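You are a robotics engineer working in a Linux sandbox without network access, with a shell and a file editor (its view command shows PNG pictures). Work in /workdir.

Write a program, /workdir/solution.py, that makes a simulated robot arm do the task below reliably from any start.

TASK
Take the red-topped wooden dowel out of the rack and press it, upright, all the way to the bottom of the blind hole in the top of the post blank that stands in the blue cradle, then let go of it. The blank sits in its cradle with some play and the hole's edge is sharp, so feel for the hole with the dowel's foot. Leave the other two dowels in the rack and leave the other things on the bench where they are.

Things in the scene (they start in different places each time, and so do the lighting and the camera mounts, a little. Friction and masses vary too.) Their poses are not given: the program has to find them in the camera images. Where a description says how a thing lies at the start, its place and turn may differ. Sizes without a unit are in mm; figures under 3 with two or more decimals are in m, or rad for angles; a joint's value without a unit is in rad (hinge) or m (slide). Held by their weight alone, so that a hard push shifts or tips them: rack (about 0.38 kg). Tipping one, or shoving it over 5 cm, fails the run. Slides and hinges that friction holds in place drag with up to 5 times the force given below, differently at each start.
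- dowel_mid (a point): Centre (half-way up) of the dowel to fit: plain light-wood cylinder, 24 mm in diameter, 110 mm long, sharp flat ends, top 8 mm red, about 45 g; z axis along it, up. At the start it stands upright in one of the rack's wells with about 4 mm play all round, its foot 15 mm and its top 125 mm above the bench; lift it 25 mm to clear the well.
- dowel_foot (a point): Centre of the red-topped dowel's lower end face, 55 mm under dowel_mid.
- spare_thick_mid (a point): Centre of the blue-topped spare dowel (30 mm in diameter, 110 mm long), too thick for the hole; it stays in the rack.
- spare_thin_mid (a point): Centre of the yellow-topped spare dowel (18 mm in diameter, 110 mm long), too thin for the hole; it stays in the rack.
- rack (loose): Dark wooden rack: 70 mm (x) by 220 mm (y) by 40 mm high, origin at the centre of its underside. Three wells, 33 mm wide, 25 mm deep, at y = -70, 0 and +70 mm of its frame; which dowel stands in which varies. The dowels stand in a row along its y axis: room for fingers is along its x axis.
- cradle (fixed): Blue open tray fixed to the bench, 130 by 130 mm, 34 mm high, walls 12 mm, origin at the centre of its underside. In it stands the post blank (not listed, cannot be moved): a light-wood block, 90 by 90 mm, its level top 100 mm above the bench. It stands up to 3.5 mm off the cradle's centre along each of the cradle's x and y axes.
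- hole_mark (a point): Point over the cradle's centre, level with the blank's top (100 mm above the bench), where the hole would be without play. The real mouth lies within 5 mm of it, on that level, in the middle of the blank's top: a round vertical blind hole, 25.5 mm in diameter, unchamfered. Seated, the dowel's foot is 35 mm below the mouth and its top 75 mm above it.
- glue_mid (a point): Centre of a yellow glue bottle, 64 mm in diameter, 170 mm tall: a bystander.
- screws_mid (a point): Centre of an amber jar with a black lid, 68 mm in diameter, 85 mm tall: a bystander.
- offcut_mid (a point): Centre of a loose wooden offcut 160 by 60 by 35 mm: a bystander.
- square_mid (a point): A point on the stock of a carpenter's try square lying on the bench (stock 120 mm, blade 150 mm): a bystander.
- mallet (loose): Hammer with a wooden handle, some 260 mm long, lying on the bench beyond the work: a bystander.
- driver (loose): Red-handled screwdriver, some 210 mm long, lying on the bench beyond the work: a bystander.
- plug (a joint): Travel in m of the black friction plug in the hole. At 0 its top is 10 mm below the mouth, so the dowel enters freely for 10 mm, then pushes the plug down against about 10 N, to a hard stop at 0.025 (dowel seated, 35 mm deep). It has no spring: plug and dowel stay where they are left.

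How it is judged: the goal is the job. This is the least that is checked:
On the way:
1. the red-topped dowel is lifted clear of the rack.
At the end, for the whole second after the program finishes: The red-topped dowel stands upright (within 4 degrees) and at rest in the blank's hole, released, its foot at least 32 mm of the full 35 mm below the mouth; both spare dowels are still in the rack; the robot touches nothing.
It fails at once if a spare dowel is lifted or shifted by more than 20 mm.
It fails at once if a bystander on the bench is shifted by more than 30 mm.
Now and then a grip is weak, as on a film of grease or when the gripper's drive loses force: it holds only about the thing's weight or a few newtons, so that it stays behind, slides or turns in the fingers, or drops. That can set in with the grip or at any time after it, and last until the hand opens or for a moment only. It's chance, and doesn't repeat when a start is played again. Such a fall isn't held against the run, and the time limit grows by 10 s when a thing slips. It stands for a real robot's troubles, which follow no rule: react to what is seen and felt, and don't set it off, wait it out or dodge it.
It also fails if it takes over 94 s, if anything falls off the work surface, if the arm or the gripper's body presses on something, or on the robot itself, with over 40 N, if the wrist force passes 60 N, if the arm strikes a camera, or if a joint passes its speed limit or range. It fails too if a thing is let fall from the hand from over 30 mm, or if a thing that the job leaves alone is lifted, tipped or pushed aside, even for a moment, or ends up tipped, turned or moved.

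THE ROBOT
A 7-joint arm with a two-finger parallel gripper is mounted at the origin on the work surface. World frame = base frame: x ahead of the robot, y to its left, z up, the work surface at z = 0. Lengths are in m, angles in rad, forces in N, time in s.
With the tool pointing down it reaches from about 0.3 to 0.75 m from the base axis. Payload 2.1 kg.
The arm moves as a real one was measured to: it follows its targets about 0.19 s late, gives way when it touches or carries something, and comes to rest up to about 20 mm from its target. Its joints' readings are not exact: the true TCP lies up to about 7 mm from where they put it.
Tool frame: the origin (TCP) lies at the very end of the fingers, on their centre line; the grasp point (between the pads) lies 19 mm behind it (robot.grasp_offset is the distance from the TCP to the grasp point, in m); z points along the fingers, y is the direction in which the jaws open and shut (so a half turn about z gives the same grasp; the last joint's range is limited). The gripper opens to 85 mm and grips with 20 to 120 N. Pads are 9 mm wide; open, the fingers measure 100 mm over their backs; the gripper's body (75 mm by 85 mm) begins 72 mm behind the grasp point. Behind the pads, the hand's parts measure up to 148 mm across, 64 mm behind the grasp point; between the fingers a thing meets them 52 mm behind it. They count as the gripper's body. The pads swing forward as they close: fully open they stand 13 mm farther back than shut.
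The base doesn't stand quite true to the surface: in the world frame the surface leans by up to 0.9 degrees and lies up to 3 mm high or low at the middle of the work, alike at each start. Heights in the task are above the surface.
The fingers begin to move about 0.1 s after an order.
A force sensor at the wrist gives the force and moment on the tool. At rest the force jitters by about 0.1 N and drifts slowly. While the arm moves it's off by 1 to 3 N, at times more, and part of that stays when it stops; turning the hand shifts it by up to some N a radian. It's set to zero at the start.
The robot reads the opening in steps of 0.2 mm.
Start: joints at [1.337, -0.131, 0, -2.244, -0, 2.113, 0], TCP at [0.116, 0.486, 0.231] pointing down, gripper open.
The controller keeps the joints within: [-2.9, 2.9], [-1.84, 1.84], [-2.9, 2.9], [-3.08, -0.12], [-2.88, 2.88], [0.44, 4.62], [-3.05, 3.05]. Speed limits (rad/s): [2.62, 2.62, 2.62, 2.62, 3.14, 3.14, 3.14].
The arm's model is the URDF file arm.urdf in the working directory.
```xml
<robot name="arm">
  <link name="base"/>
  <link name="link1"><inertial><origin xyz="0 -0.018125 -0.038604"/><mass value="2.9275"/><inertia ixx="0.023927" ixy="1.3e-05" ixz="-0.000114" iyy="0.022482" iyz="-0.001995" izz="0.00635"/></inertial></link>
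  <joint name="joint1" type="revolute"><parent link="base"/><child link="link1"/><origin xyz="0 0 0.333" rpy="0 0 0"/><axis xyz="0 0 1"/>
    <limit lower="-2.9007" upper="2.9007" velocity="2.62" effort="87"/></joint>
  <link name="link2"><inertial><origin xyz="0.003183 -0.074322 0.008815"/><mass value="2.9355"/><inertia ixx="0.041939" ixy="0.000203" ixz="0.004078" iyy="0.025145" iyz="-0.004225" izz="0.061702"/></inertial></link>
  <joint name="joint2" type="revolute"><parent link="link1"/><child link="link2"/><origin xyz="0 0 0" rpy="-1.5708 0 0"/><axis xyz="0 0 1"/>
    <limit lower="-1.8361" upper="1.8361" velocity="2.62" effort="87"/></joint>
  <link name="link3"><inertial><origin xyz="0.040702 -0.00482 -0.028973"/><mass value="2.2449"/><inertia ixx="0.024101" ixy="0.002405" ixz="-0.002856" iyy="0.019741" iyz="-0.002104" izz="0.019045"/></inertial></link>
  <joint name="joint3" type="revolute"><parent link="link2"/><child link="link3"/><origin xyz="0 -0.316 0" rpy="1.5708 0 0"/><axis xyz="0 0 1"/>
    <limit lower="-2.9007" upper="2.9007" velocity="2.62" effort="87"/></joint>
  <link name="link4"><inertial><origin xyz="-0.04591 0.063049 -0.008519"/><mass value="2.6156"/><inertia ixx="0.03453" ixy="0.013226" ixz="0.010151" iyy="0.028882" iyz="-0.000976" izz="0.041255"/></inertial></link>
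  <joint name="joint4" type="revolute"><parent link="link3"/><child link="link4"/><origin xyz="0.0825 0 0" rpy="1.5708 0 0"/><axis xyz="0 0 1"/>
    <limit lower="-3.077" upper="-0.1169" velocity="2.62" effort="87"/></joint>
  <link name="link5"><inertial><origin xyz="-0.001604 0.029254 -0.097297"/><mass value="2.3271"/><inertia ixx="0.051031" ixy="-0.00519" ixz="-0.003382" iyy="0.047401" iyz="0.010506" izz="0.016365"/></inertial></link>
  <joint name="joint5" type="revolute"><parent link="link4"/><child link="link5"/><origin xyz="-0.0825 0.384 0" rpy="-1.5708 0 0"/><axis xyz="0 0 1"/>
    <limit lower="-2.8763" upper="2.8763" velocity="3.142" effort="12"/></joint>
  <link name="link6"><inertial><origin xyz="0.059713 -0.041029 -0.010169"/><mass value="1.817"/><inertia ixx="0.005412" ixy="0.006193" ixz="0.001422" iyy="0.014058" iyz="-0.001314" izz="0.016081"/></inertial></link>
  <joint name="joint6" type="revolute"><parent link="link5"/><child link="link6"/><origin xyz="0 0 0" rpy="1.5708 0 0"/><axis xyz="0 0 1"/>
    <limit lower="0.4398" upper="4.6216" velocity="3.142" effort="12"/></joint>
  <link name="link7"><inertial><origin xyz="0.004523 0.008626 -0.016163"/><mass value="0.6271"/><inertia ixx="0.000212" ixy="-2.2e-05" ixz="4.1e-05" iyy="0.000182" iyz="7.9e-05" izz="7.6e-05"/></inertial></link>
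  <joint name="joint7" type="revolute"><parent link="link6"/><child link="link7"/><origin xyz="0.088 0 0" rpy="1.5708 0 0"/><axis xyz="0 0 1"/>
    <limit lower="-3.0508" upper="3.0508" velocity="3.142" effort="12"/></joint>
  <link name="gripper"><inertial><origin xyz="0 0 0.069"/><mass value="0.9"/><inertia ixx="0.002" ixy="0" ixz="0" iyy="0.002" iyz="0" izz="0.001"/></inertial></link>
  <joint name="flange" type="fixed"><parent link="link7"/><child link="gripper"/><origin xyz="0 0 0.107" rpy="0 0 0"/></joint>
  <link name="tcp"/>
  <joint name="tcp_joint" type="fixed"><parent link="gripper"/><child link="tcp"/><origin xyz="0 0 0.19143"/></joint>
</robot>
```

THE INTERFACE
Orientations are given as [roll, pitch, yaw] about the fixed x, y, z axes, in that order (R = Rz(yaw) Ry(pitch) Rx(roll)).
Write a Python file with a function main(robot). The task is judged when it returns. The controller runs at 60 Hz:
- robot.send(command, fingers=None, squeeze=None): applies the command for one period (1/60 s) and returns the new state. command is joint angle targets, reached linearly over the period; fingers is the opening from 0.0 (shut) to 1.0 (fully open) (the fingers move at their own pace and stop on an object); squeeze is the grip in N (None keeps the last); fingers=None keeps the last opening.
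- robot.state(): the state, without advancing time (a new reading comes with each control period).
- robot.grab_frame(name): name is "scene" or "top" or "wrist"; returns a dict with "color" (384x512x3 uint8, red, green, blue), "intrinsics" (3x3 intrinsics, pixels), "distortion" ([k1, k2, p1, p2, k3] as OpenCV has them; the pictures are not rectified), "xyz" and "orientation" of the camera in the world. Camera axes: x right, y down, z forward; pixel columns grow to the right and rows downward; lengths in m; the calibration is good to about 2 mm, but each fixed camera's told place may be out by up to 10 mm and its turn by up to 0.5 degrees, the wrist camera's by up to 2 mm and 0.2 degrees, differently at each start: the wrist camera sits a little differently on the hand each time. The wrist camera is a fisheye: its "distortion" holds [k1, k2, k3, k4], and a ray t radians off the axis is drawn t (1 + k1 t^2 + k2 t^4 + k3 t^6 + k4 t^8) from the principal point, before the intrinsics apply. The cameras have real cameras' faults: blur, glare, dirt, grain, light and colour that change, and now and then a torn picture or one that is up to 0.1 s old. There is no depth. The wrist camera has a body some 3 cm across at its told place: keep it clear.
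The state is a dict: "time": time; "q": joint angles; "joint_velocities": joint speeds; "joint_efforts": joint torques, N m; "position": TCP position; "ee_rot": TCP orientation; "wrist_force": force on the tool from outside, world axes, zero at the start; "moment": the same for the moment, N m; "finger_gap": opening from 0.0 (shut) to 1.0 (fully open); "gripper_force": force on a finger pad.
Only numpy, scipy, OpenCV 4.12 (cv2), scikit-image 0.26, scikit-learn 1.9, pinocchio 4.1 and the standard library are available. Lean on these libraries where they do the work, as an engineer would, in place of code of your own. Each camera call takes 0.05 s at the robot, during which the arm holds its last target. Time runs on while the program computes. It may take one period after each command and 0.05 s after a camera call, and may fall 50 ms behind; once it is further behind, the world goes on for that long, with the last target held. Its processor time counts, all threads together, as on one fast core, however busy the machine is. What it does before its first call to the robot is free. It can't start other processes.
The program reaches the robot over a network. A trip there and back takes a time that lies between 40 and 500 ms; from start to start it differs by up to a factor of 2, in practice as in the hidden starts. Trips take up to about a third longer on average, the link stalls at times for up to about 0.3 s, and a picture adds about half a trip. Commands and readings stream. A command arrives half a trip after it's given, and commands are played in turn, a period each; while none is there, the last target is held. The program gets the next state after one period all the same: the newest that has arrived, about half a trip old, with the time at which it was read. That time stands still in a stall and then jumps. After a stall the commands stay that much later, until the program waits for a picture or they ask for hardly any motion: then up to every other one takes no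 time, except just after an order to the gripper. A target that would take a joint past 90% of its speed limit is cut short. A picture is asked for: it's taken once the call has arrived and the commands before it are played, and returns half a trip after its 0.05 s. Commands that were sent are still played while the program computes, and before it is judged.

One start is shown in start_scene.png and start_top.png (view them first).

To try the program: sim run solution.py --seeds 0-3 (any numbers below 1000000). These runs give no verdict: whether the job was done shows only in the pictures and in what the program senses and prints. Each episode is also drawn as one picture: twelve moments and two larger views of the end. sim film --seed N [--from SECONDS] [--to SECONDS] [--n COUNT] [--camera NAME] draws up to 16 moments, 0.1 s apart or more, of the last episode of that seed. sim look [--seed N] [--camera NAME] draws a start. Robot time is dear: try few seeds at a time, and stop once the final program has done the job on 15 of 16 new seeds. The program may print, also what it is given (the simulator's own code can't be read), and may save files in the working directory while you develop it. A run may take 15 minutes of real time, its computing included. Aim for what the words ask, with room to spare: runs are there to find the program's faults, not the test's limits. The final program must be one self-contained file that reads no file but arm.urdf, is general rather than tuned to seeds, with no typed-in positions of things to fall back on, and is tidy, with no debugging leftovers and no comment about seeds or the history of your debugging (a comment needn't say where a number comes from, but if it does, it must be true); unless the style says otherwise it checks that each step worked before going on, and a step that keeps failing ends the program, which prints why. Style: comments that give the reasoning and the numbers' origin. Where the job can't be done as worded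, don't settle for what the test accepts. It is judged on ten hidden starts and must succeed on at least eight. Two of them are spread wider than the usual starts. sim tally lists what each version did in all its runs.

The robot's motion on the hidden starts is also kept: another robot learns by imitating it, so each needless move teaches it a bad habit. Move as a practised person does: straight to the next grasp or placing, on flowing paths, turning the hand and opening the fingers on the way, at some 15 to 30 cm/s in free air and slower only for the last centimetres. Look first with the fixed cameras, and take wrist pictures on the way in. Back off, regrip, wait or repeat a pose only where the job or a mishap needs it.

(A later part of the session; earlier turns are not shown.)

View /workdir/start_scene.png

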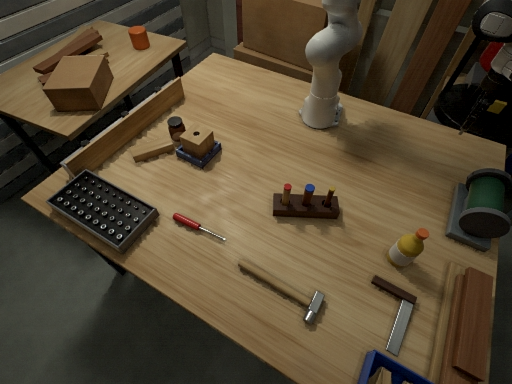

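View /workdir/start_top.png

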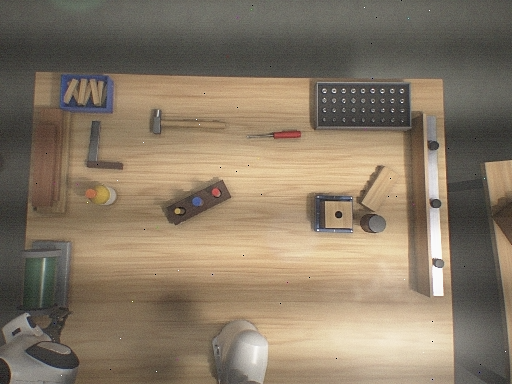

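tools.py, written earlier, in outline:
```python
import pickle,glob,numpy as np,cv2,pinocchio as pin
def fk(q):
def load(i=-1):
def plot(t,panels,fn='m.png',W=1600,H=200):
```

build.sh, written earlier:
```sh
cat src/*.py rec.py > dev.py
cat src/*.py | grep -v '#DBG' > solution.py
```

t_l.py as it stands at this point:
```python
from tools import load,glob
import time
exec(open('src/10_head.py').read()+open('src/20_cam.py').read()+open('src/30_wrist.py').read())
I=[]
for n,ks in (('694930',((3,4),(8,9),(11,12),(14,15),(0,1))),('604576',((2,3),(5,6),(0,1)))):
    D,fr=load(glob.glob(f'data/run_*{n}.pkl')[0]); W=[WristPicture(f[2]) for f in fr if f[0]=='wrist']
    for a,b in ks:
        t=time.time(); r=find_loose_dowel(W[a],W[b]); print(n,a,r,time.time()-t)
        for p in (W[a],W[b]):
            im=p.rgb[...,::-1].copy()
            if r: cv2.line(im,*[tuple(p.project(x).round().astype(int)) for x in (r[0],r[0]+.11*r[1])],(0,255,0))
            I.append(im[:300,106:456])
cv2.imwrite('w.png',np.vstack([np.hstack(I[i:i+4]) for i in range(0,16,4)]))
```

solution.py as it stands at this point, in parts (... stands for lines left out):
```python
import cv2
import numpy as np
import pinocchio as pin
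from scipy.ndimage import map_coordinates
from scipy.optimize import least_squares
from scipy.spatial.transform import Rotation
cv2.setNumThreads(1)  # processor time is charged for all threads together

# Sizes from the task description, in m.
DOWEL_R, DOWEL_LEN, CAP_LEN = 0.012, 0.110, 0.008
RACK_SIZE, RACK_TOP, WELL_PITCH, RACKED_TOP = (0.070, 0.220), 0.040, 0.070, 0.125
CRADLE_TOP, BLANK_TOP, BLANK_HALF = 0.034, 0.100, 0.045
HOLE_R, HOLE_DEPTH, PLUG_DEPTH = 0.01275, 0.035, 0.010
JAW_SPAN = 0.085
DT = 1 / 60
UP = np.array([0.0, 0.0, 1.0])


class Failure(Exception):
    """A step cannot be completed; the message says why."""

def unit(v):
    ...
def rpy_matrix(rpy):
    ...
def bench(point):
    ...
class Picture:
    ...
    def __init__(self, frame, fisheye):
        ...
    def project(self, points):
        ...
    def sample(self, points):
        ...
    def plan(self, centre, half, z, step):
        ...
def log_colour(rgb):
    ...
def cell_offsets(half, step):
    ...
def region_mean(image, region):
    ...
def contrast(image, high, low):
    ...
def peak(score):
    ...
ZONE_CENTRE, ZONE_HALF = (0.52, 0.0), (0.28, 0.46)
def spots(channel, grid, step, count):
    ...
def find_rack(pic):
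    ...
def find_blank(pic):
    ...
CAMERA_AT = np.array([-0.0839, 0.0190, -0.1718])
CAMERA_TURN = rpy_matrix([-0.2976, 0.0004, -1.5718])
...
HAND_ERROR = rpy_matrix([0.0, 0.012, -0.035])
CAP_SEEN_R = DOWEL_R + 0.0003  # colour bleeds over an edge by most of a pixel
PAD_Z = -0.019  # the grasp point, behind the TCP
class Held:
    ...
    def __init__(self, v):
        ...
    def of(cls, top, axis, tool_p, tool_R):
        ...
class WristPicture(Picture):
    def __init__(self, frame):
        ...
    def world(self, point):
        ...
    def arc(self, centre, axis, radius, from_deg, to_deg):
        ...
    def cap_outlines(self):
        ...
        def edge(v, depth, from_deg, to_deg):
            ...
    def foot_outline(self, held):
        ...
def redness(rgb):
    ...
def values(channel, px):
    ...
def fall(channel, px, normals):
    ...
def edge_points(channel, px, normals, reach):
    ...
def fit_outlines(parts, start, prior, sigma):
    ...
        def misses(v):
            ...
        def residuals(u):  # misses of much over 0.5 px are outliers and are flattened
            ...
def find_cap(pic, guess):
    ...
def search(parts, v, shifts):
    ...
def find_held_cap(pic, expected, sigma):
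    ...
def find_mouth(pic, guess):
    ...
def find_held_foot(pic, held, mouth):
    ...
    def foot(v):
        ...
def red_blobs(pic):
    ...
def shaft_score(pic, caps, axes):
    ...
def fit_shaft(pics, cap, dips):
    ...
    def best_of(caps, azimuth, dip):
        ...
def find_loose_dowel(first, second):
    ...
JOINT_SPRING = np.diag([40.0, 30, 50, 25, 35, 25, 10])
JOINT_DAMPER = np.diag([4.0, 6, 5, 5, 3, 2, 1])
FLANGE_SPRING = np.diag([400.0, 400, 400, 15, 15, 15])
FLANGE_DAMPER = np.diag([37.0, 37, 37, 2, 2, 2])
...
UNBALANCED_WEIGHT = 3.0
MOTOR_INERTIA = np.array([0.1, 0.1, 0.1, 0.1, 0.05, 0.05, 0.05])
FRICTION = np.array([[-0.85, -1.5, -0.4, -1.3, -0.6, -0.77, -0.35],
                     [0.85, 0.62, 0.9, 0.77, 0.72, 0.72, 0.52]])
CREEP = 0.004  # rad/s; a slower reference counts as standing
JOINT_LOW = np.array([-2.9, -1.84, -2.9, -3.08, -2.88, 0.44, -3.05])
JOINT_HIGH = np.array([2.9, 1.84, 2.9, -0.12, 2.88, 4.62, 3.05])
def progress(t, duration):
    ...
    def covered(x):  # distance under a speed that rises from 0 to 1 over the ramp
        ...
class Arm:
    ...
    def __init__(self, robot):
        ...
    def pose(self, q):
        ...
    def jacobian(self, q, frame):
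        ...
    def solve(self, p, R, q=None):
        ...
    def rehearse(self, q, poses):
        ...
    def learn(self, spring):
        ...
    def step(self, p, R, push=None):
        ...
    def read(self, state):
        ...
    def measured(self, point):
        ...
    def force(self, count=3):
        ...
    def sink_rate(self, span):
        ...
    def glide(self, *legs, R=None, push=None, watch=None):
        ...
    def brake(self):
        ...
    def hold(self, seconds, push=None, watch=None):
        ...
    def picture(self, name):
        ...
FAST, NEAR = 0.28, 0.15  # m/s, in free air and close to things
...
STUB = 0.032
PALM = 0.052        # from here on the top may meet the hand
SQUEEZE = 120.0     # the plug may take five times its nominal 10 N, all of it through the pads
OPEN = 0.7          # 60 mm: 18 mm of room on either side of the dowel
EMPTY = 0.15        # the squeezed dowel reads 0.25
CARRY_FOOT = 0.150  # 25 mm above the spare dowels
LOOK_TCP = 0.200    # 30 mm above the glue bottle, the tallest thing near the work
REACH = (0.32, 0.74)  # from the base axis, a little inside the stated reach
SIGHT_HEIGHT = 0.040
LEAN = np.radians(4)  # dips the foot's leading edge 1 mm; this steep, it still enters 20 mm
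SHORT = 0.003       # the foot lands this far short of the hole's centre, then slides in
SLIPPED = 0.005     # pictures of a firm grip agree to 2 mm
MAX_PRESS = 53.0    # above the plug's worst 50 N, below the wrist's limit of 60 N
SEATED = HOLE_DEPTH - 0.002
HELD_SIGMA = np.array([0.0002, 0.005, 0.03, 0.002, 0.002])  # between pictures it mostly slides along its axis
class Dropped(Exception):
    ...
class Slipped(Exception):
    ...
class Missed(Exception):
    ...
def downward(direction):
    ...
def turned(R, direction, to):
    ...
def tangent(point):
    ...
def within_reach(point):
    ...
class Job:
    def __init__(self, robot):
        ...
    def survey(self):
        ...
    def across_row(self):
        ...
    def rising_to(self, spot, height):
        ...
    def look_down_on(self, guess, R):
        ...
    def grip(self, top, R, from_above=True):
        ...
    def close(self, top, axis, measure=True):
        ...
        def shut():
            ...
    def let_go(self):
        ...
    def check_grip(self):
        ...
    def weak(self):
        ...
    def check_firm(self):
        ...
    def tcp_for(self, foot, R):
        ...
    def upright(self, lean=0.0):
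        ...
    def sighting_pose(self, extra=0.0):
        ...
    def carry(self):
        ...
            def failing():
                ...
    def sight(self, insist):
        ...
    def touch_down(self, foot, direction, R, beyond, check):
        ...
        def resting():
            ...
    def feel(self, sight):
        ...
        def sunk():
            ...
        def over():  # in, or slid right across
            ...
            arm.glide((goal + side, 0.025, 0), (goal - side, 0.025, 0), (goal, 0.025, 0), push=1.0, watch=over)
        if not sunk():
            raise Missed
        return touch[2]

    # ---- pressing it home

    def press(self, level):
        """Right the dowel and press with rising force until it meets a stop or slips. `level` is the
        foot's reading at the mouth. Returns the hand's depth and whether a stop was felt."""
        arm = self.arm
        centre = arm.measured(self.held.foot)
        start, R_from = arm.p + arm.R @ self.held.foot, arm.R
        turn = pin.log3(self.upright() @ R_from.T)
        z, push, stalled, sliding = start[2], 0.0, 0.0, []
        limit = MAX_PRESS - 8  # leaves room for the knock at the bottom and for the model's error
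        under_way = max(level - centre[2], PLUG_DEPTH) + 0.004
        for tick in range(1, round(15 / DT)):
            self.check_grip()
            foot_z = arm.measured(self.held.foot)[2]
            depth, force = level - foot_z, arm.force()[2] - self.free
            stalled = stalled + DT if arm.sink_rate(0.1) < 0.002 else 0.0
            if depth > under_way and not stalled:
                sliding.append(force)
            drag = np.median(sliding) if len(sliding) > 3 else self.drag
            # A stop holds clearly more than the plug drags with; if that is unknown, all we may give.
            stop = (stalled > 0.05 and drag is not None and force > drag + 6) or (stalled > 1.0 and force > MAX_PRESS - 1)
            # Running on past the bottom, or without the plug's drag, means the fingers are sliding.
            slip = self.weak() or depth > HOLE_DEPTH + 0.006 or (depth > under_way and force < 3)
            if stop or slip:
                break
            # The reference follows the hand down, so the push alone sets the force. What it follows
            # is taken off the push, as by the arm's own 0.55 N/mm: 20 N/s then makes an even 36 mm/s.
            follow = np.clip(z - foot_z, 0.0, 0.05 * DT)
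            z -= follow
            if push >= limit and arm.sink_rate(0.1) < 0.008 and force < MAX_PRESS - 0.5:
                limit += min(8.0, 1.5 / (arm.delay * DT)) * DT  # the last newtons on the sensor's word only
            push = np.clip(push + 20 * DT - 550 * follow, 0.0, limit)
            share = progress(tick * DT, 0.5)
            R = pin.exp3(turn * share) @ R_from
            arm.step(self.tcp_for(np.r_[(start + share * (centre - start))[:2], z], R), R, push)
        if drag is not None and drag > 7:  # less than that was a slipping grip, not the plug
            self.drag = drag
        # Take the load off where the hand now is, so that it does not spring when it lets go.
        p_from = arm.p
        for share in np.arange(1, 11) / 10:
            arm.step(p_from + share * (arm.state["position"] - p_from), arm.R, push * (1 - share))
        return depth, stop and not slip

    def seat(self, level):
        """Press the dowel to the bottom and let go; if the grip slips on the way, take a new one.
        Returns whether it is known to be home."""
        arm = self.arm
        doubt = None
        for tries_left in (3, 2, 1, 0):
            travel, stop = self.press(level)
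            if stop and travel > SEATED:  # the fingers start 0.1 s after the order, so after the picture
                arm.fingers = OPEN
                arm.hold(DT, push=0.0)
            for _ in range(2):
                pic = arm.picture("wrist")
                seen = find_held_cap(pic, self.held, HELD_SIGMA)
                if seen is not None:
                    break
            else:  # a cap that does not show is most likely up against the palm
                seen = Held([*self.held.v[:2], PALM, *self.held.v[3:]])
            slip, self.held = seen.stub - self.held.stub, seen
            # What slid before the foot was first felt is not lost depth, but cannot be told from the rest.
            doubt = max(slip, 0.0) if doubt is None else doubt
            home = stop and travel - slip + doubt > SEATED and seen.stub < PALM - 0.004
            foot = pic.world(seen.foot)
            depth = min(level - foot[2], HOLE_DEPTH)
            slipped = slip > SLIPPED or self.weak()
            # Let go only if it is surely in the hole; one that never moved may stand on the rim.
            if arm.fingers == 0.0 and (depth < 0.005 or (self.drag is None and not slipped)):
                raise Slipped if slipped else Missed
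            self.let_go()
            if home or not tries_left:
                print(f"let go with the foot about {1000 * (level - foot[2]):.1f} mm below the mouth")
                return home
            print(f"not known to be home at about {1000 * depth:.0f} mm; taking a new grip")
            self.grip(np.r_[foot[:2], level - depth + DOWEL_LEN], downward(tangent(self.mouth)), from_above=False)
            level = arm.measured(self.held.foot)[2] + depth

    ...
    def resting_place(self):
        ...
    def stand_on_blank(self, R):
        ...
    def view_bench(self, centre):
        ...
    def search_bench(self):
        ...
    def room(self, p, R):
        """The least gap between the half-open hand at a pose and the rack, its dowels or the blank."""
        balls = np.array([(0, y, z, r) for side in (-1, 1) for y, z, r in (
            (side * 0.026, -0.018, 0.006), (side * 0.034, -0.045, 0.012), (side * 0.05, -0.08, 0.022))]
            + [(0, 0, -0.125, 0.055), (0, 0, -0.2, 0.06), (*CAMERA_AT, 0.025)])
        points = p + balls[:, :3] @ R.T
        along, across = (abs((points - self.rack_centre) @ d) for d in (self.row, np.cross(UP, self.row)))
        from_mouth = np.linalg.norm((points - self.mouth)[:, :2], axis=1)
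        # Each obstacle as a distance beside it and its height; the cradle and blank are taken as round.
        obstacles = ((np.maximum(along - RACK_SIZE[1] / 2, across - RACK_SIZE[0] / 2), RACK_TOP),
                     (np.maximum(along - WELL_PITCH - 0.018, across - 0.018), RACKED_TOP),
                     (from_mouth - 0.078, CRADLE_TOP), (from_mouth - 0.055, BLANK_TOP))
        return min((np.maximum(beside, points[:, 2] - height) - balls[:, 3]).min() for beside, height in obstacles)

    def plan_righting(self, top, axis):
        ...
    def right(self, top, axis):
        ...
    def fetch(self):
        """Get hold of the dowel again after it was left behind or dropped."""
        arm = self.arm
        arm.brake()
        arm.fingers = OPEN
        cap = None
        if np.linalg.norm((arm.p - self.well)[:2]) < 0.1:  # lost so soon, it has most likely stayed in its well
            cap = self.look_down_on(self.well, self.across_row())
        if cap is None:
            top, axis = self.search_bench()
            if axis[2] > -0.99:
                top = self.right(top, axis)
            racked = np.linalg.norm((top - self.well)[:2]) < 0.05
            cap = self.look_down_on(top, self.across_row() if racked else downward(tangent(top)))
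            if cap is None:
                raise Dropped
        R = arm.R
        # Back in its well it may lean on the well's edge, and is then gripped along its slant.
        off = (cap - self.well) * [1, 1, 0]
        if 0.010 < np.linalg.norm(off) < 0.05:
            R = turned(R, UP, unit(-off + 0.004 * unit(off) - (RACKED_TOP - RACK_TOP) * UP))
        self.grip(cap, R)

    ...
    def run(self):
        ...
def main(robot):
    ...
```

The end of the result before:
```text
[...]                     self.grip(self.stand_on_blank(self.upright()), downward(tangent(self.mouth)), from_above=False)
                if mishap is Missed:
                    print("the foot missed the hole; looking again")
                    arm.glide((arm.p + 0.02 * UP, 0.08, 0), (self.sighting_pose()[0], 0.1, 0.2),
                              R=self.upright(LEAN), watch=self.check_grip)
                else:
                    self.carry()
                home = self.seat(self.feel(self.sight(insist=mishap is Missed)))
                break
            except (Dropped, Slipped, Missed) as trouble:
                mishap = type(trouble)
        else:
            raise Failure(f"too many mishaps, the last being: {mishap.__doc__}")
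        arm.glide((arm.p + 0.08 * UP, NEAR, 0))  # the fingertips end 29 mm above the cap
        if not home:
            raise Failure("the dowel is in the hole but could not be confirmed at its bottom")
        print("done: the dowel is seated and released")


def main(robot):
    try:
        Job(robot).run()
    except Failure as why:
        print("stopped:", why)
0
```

```bash
cd /workdir; python3 - <<'E'
def rep(s,a,b):
    assert a in s,a
    return s.replace(a,b)
s=open('src/10_head.py').read()
s='''"""Take the red-topped dowel from the rack and press it to the bottom of the blank's hole.

1. A fixed camera finds the rack and the blank, to a centimetre or two.
2. On the way in the wrist camera measures the red cap, and the hand grips across the row.
3. Over the blank one wrist picture shows both the foot's edge and the rim, so the one is
   measured against the other and the errors of the camera and the joints drop out.
4. The clearance is only 0.75 mm all round, so the rest is felt: the dowel lands leaning a
   little, with its low edge in the hole, and slides until it drops in.
5. It is righted and pressed with rising force to the hard stop. A last picture shows that the
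   stop was not just a slipping grip, and the hand lets go.
A dowel that slips is stood down and gripped anew; one that falls is looked for and picked up.
"""
'''+rep(s,"JAW_SPAN = 0.085\n","")
open('src/10_head.py','w').write(s)
s=open('src/60_job.py').read()
s=rep(s,"def press(self, level):","def press(self, level, margin):")
s=rep(s,"A stop holds clearly more than the plug drags with;","A stop holds `margin` newtons more than the plug drags with;")
s=rep(s,"""            stop = (stalled > 0.05 and drag is not None and force > drag + 6) or (stalled > 1.0 and force > MAX_PRESS - 1)
""","""            stop = ((stalled > 0.05 and drag is not None and force > drag + margin)
                    or (stalled > 1.0 and force > MAX_PRESS - 1))
""")
s=rep(s,"""        for tries_left in (3, 2, 1, 0):
            travel, stop = self.press(level)
""","""        margins = (6, 10, 14, 18)  # harder each time, in case it is wedged
        for margin in margins:
            travel, stop = self.press(level, margin)
""")
s=rep(s,"not tries_left","margin == margins[-1]")
s=rep(s,"[:2]) < 0.1:  # lost so soon, it has most likely stayed in its well","[:2]) < 0.15:  # lost so soon, it most likely stayed in its well")
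s=rep(s,'''        balls = np.array(''','''        # The hand as balls (x, y, z, radius): tips, fingers and knuckles, then body, wrist and camera.
        balls = np.array(''')
open('src/60_job.py','w').write(s)
E
sh build.sh; python3 - <<'E'
from tools import *
for q in ([0,.3,0,-2.1,0,2.4,-1.57],[0,0,0,-2.5,0,2.5,-1.57],[0,.6,0,-1.6,0,2.2,-1.57]):
    q=np.array(q); K=gains(q)[0]; J=pin.computeFrameJacobian(model,data,q,fid,pin.LOCAL_WORLD_ALIGNED).copy(); Jf=J[:3]-pin.skew(np.array([0,0,-.059]))@J[3:]
    print(fk(q)[0],'mm/N',1e3*np.diag(Jf@np.linalg.inv(K)@Jf.T))
E
sed -n 325,640p solution.py
```

```text
[0.5804 0.     0.0846] mm/N [3.5881 3.0718 1.9236]
[0.4664 0.     0.0923] mm/N [3.5766 2.5283 1.7237]
[0.6935 0.     0.0895] mm/N [3.4718 3.5808 2.0746]
        v = search(parts, expected.v, [[0, 0, stub - expected.stub, 0, 0] for stub in stubs])
        v = search(parts, v, [[0, y, 0, 0, 0] for y in np.arange(-0.006, 0.0061, 0.001)])
        v, on_edge = fit_outlines(parts, v, expected.v, sigma)
        if min(on_edge) >= 5 and sum(on_edge) >= 13:  # of about 20 points on each edge
            return Held(v)
    return None


def find_mouth(pic, guess):
    """Centre of the hole's mouth, at the guess's height and within 24 mm of it, or None. Only the
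    rim nearest the camera is used: the dowel hides the rest, and the far wall may be lit."""
    step = 0.001
    view, grid = pic.plan(guess, (0.04, 0.04), guess[2], step)
    dx, dy = cell_offsets(0.016, step)
    radius, towards = np.hypot(dx, dy), unit((pic.origin - guess)[:2])
    near = dx * towards[0] + dy * towards[1] > 0.25 * radius
    grey = view.mean(-1)
    score = (region_mean(grey, near & (radius > 0.0135) & (radius < 0.016))
             - region_mean(grey, near & (radius > 0.009) & (radius < 0.012)))[16:-16, 16:-16]
    start = grid[16:-16, 16:-16][peak(score)]
    mouth, (on_edge,) = fit_outlines([(lambda v: pic.arc(v, UP, HOLE_R, -90, 90), -pic.grey)],
                                     start, start, np.array([0.005, 0.005, 1e-5]))
    return mouth if score.max() > 10 and on_edge >= 16 else None


def find_held_foot(pic, held, mouth):
    """The dowel in the hand, from its cap and from its foot's edge against the dark hole, or
    None if too little of the foot is in front of the hole. Wood on wood shows too faintly."""
    def foot(v):
        return pic.foot_outline(Held(v))
    # Turn it about the pads by up to 12 degrees, keeping the cap on its line of sight.
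    sight = (held.top[2] - CAMERA_AT[2]) / (held.top[0] - CAMERA_AT[0])
    v = search([(foot, pic.grey)], held.v, [[0, 0, s * held.stub * sight, s, 0] for s in np.arange(-0.21, 0.211, 0.01)])
    v = search([(foot, pic.grey)], v, [[0, 0, 0, 0, s] for s in np.arange(-0.04, 0.041, 0.01)])
    v, (*_, on_edge) = fit_outlines(pic.cap_outlines() + [(foot, pic.grey)],
                                   v, held.v, np.array([0.0002, 0.003, 0.03, 0.1, 0.02]))
    # The hole's far edge can pass for the foot, so the foot must cover a good part of the hole,
    # and what lies just beyond its edge must be clearly darker than the blank, if perhaps hazy.
    px, normals = pic.arc(mouth, UP, HOLE_R, -42, 42)
    dark, wood = (np.median(values(pic.grey, px + side * 2.5 * normals)) for side in (-1, 1))
    px, normals = foot(v)
    on_dark = np.sum((values(pic.grey, px + 2.5 * normals) < 0.25 * dark + 0.75 * wood)
                     & (fall(pic.grey, px, normals) > 0.08 * (wood - dark)))
    ray = pic.world(Held(v).foot) - pic.origin
    crescent = np.linalg.norm(pic.origin + ray * (mouth - pic.origin)[2] / ray[2] - mouth)
    return Held(v) if min(on_edge, on_dark) >= 9 and 0.003 < crescent < 0.019 else None


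def red_blobs(pic):
    """For each red patch, the ray to it, the angle its longer side spans, and whether it is round."""
    r, g, b = np.moveaxis(cv2.GaussianBlur(pic.rgb.astype(np.float32), (0, 0), 1.0), -1, 0)
    # Green stays near blue in the cap; in wood and in the glue's orange cap it does not.
    mask = (pic.red > 0.17 * r + 6) & (r > 1.2 * b) & (g - b < 0.35 * (r - g))
    contours, _ = cv2.findContours(mask.astype(np.uint8), cv2.RETR_EXTERNAL, cv2.CHAIN_APPROX_NONE)
    blobs = []
    for contour in contours:
        if cv2.contourArea(contour) >= 15:
            centre, sides, _ = cv2.minAreaRect(contour)
            x, y = cv2.fisheye.undistortPoints(np.array([[centre]], float), pic.K, pic.dist)[0, 0]
            blobs.append((pic.R @ unit(np.array([x, y, 1.0])), (max(sides) + 1) / pic.K[0, 0],
                          min(sides) > 0.72 * max(sides)))
    return blobs


def shaft_score(pic, caps, axes):
    """For each guess (centre of the red part, direction to the foot), how well a wooden shaft
    shows there: wood-coloured, and unlike what lies on either side of it all along."""
    along = np.linspace(0.012, DOWEL_LEN - 0.012, 10)[None, :, None]
    line = caps[:, None] + along * axes[:, None]
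    side = np.cross(axes[:, None], line - pic.origin)
    side /= np.linalg.norm(side, axis=-1, keepdims=True) + 1e-9
    offsets = np.array([-0.0145, -0.009, 0.0, 0.009, 0.0145])[:, None]
    points = line[:, :, None] + offsets * side[:, :, None]
    bright, red, blue = (c.reshape(points.shape[:3]) for c in log_colour(pic.sample(points.reshape(len(axes), -1, 3))))
    colour = np.stack([bright, 3 * red, 3 * blue], -1)  # hue differs less than brightness but counts for more
    left, right = (np.minimum(np.linalg.norm(colour[:, :, i] - colour[:, :, j], axis=-1), 0.5) for i, j in ((0, 1), (4, 3)))
    wooden = (blue[:, :, 1:4].max(-1) < -0.12) & (red[:, :, 1:4].min(-1) > 0.03) & (red[:, :, 1:4].max(-1) < 0.6)
    return np.mean(wooden * np.sqrt(left * right), 1)


def fit_shaft(pics, cap, dips):
    """The best (score, centre of the red part, axis) for a shaft that leaves the cap at one of the dips."""
    def best_of(caps, azimuth, dip):
        axes = np.c_[np.cos(dip) * np.cos(azimuth), np.cos(dip) * np.sin(azimuth), -np.sin(dip)]
        above_bench = caps[:, 2] + DOWEL_LEN * axes[:, 2] > -0.012
        score = sum(shaft_score(pic, caps, axes) for pic in pics) * above_bench
        k = np.argmax(score)
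        return score[k], caps[k], axes[k], azimuth[k], dip[k]

    azimuth, dip = (g.ravel() for g in np.meshgrid(np.radians(np.arange(0, 360, 4)), dips))
    *_, azimuth, dip = best_of(np.tile(cap, (len(dip), 1)), azimuth, dip)
    shift, swing, nod = (g.ravel() for g in np.meshgrid(np.arange(-0.004, 0.0041, 0.001), np.radians(np.arange(-6, 7, 1.5)),
                                                        np.radians([-6, -3, 0, 3, 6] if len(dips) > 1 else [0])))
    sideways = np.array([-np.sin(azimuth), np.cos(azimuth), 0.0])
    return best_of(cap + shift[:, None] * sideways, azimuth + swing, dip + nod)[:3]


def find_loose_dowel(first, second):
    """Top and top-to-foot axis of the dowel however it lies, from two pictures taken some
    centimetres apart, or None."""
    best, found = 0.2, None
    for ray1, span1, round1 in red_blobs(first):
        for ray2, span2, round2 in red_blobs(second):
            reach = np.linalg.lstsq(np.c_[ray1, -ray2], second.origin - first.origin, rcond=None)[0]
            ends = first.origin + reach[0] * ray1, second.origin + reach[1] * ray2
            sight = unit(ray1 + ray2)
            cap = (ends[0] + ends[1]) / 2 + 0.006 * sight  # from its surface to its middle
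            # The screwdriver's handle is red too, but four times as long.
            if (np.linalg.norm(ends[0] - ends[1]) > 0.006 or not -0.01 < cap[2] < 0.225
                    or not all(0.012 < size < 0.036 for size in reach * [span1, span2])):
                continue
            if round1 and round2 and cap[2] > DOWEL_LEN - 0.02:  # standing: its shaft hardly shows
                return cap + CAP_LEN / 2 * UP, -UP
            # A slope shows only weakly from above, and lying flat on something is far likelier.
            fits = [(1.0, fit_shaft((first, second), cap, np.radians(np.arange(-50, 61, 10))))]
            for support in (0.0, RACK_TOP, BLANK_TOP):
                height = bench(cap) + support + DOWEL_R
                if abs(cap[2] - height) < 0.014:
                    fits.append((1.35, fit_shaft((first, second), cap + sight * (height - cap[2]) / sight[2], [0.0])))
            for weight, (score, centre, axis) in fits:
                if weight * score > best:
                    best, found = weight * score, (centre - CAP_LEN / 2 * axis, axis)
    return found


# ---------------------------------------------------------------- the arm

# The arm acts as springs and dampers at the joints and at the flange, between target and
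# reading. The figures were fitted to its reported torques and rounded.
JOINT_SPRING = np.diag([40.0, 30, 50, 25, 35, 25, 10])
JOINT_DAMPER = np.diag([4.0, 6, 5, 5, 3, 2, 1])
FLANGE_SPRING = np.diag([400.0, 400, 400, 15, 15, 15])
FLANGE_DAMPER = np.diag([37.0, 37, 37, 2, 2, 2])
# Also from its torques: the weight (N) that its own gravity compensation misses, the motors'
# inertia (kg m^2), and the torques (N m) at which each joint slides backwards and forwards.
# Weight and friction are what leave it centimetres from a plain target.
UNBALANCED_WEIGHT = 3.0
MOTOR_INERTIA = np.array([0.1, 0.1, 0.1, 0.1, 0.05, 0.05, 0.05])
FRICTION = np.array([[-0.85, -1.5, -0.4, -1.3, -0.6, -0.77, -0.35],
                     [0.85, 0.62, 0.9, 0.77, 0.72, 0.72, 0.52]])
CREEP = 0.004  # rad/s; a slower reference counts as standing
JOINT_LOW = np.array([-2.9, -1.84, -2.9, -3.08, -2.88, 0.44, -3.05])
JOINT_HIGH = np.array([2.9, 1.84, 2.9, -0.12, 2.88, 4.62, 3.05])


def progress(t, duration):
    """Share of a move done at time t: smooth ramps of at most 0.45 s around an even pace."""
    ramp = min(0.45, duration / 2)
    def covered(x):  # distance under a speed that rises from 0 to 1 over the ramp
        x = max(x, 0.0)
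        return x - ramp / 2 if x > ramp else x / 2 - ramp / (2 * np.pi) * np.sin(np.pi * x / ramp)
    t = min(t, duration)
    return (covered(t) - covered(t - duration + ramp)) / (duration - ramp)


class Arm:
    """Makes the soft arm follow a reference pose (p, R) of the TCP to about a millimetre."""

    def __init__(self, robot):
        self.robot = robot
        self.model = pin.buildModelFromUrdf("arm.urdf")
        self.data = self.model.createData()
        self.tcp, self.flange = self.model.getFrameId("tcp"), self.model.getFrameId("gripper")
        self.readings = []
        self.read(robot.state())
        self.q = np.array(self.state["q"])
        self.p, self.R = self.pose(self.q)
        self.speed, self.velocity = np.zeros(7), np.zeros(3)
        self.side = np.zeros(7)  # -1..1: the edge of its friction band each joint is held at
        self.edges = FRICTION.copy()  # refined as the arm moves
        self.sent = [(self.q, self.speed, self.side, self.side)]  # reference, its speed, side, torque
        self.delay = 15  # periods from a command to the first reading that shows it
        self.trips = []
        self.fingers, self.squeeze = 1.0, None

    def pose(self, q):
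        pin.framesForwardKinematics(self.model, self.data, q)
        frame = self.data.oMf[self.tcp]
        return frame.translation.copy(), frame.rotation.copy()

    def jacobian(self, q, frame):
        return pin.computeFrameJacobian(self.model, self.data, q, frame, pin.LOCAL_WORLD_ALIGNED).copy()

    def solve(self, p, R, q=None):
        """Joint angles for a pose next to that of q. With the hand about upright six joints are
        enough and joint 3 stays put; tilted, the wrist nears a singularity and needs its help."""
        q = (self.q if q is None else q).copy()
        share = np.ones(7)
        share[2] = np.clip((R[2, 2] + 0.98) / 0.1, 0, 1)  # from 11 to 28 degrees of tilt
        for _ in range(2):
            p_now, R_now = self.pose(q)
            J = self.jacobian(q, self.tcp) * share
            error = np.r_[p - p_now, pin.log3(R @ R_now.T)]
            q += share * (J.T @ np.linalg.solve(J @ J.T + 1e-6 * np.eye(6), error))
        return np.clip(q, JOINT_LOW + 0.05, JOINT_HIGH - 0.05)

    def rehearse(self, q, poses):
        """Joint travel along straight moves from q through poses (p, R), and the joints at the
        end. The travel is infinite if a pose is out of reach or a joint would have to rush."""
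        travel = 0.0
        for p, R in poses:
            p_from, R_from = self.pose(q)
            turn = pin.log3(R @ R_from.T)
            for share in np.arange(1, 16) / 15:
                goal = p_from + share * (p - p_from)
                last, q = q, self.solve(goal, pin.exp3(share * turn) @ R_from, q)
                stride = abs(q - last).max()
                at_limit = min((q - JOINT_LOW).min(), (JOINT_HIGH - q).min()) < 0.12
                if at_limit or stride > 0.3 or np.linalg.norm(self.pose(q)[0] - goal) > 0.002:
                    return np.inf, q
                travel += stride
        return travel, q

    def learn(self, spring):
        """Move the friction edges towards the torques that would have cancelled the error just
        read. Starting from the torque in force then, not now, keeps this stable at any delay."""
        q = self.state["q"]
        # The link's delay wanders and stalls lengthen it, so the reading is compared with the
        # nearest reference of about the right age: being late is not being off the path.
        ages = self.sent[-self.delay - 12:max(1, len(self.sent) - self.delay + 4)]
        then_q, then_speed, then_side, then_torque = min(ages[::-1], key=lambda old: np.sum((old[0] - q) ** 2))
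        error = then_q - q
        stride = then_speed * DT  # nor is the fraction of a period between two references
        error -= stride * np.clip(error @ stride / (stride @ stride + 1e-12), -0.5, 0.5)
        needed = then_torque + spring @ error
        rate = DT / 0.25 / (1 + (np.linalg.norm(then_speed) / 0.2) ** 4)  # fast moves hide friction
        for edge, usual, sign in zip(self.edges, FRICTION, (-1, 1)):
            # An edge shows while the joint slides on it, or is held at it and still falls short.
            shows = (sign * self.state["joint_velocities"] > 0.005) | (sign * error > 0.0003)
            edge += rate * (shows & (sign * then_side > 0.95)) * (needed - edge)
            edge[:] = np.clip(edge, usual - 0.7, usual + 0.7)
        # A joint left standing short of its reference is brought to the edge that leads there.
        stuck = (abs(self.speed) < CREEP) & (abs(error) > 0.0005)
        self.side = self.side + stuck * np.sign(error) * 3 * DT

    def step(self, p, R, push=None):
        """One period towards the pose (p, R). With `push` the hand is in contact: it presses down
        with that many newtons more, and errors come from the obstacle, so nothing is learnt."""
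        q = self.solve(p, R)
        speed = (q - self.q) / DT
        J = self.jacobian(q, self.flange)
        spring = J.T @ FLANGE_SPRING @ J + JOINT_SPRING
        torque = J[2] * UNBALANCED_WEIGHT
        if push is None:
            self.learn(spring)
            change = np.clip(speed / CREEP, -1, 1)
            inertia = pin.crba(self.model, self.data, q) + np.diag(MOTOR_INERTIA)
            torque += inertia @ np.clip((speed - self.speed) / DT, -4, 4)
            torque += (J.T @ FLANGE_DAMPER @ J + JOINT_DAMPER) @ speed
        else:
            # Friction is offset as for a descent, so the hand sinks as soon as it is free to.
            sinking = (self.solve(p - 0.03 * DT * UP, R) - self.q) / DT
            change = np.clip(np.clip(sinking / CREEP, -1, 1) - self.side, -1, 1)
            lever = p - self.data.oMf[self.flange].translation
            torque -= push * J.T @ np.r_[UP, np.cross(lever, UP)]
        self.side = np.clip(self.side + change * DT / 0.06, -1, 1)
        friction = (self.edges[0] * (1 - self.side) + self.edges[1] * (1 + self.side)) / 2
        self.velocity = (p - self.p) / DT
        self.p, self.R, self.q, self.speed = p, R, q, speed
        self.sent = self.sent[-90:] + [(q, speed, self.side, friction)]
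        target = np.clip(q + np.linalg.solve(spring, torque + friction), JOINT_LOW, JOINT_HIGH)
        self.read(self.robot.send(target, fingers=self.fingers, squeeze=self.squeeze))

    def read(self, state):
        """Keep the last readings; during a stall of the link the same one comes again."""
        self.state = state
        if not self.readings or state["time"] > self.readings[-1]["time"]:
            self.readings = self.readings[-60:] + [state]

    def measured(self, point):
        """Where the joint readings put a point of the tool frame."""
        return self.state["position"] + rpy_matrix(self.state["ee_rot"]) @ point

    def force(self, count=3):
        return np.mean([state["wrist_force"] for state in self.readings[-count:]], 0)

    def sink_rate(self, span):
        """Downward speed of the TCP over the last `span` seconds of readings."""
        now = self.readings[-1]
        then = next((s for s in self.readings[::-1] if s["time"] <= now["time"] - span), self.readings[0])
        return (then["position"][2] - now["position"][2]) / max(now["time"] - then["time"], DT)

    def glide(self, *legs, R=None, push=None, watch=None):
        """Move through legs (goal, top speed, overlap). A leg starts `overlap` s before the last
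        one ends, which rounds the corner. The hand turns to R on the way. Stops early, returning
        True, if watch() says so."""
        origin, R_from = self.p, self.R
        turn = np.zeros(3) if R is None else pin.log3(R @ R_from.T)
        timed, last, end = [], origin, 0.0
        for goal, speed, overlap in legs:
            cruise = np.linalg.norm(goal - last) / speed
            duration = cruise + np.clip(cruise + 0.15, 0.25, 0.45)
            start = max(end - overlap, 0.0)
            timed.append((goal - last, start, duration))
            last, end = goal, max(end, start + duration)
        stretch = max(1.0, (np.linalg.norm(turn) / 1.0 + 0.45) / end)  # turn at no more than 1 rad/s
        for tick in range(1, int(np.ceil(end * stretch / DT)) + 1):
            t = tick * DT / stretch
            p = origin + sum(shift * progress(t - start, duration) for shift, start, duration in timed)
            self.step(p, pin.exp3(turn * progress(t, end)) @ R_from, push)
            if watch is not None and watch():
                return True
        return False

    def brake(self):
        """Bring a move that was broken off to a smooth stop."""
        velocity = self.velocity
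        if np.linalg.norm(velocity) > 0.03:
            for share in np.linspace(1, 0, 13)[1:]:
                self.step(self.p + share * velocity * DT, self.R)

    def hold(self, seconds, push=None, watch=None):
        """Stay put for some time, or until watch() says so, which is then returned."""
        for _ in range(round(seconds / DT)):
            self.step(self.p, self.R, push)
            if watch is not None and watch():
```

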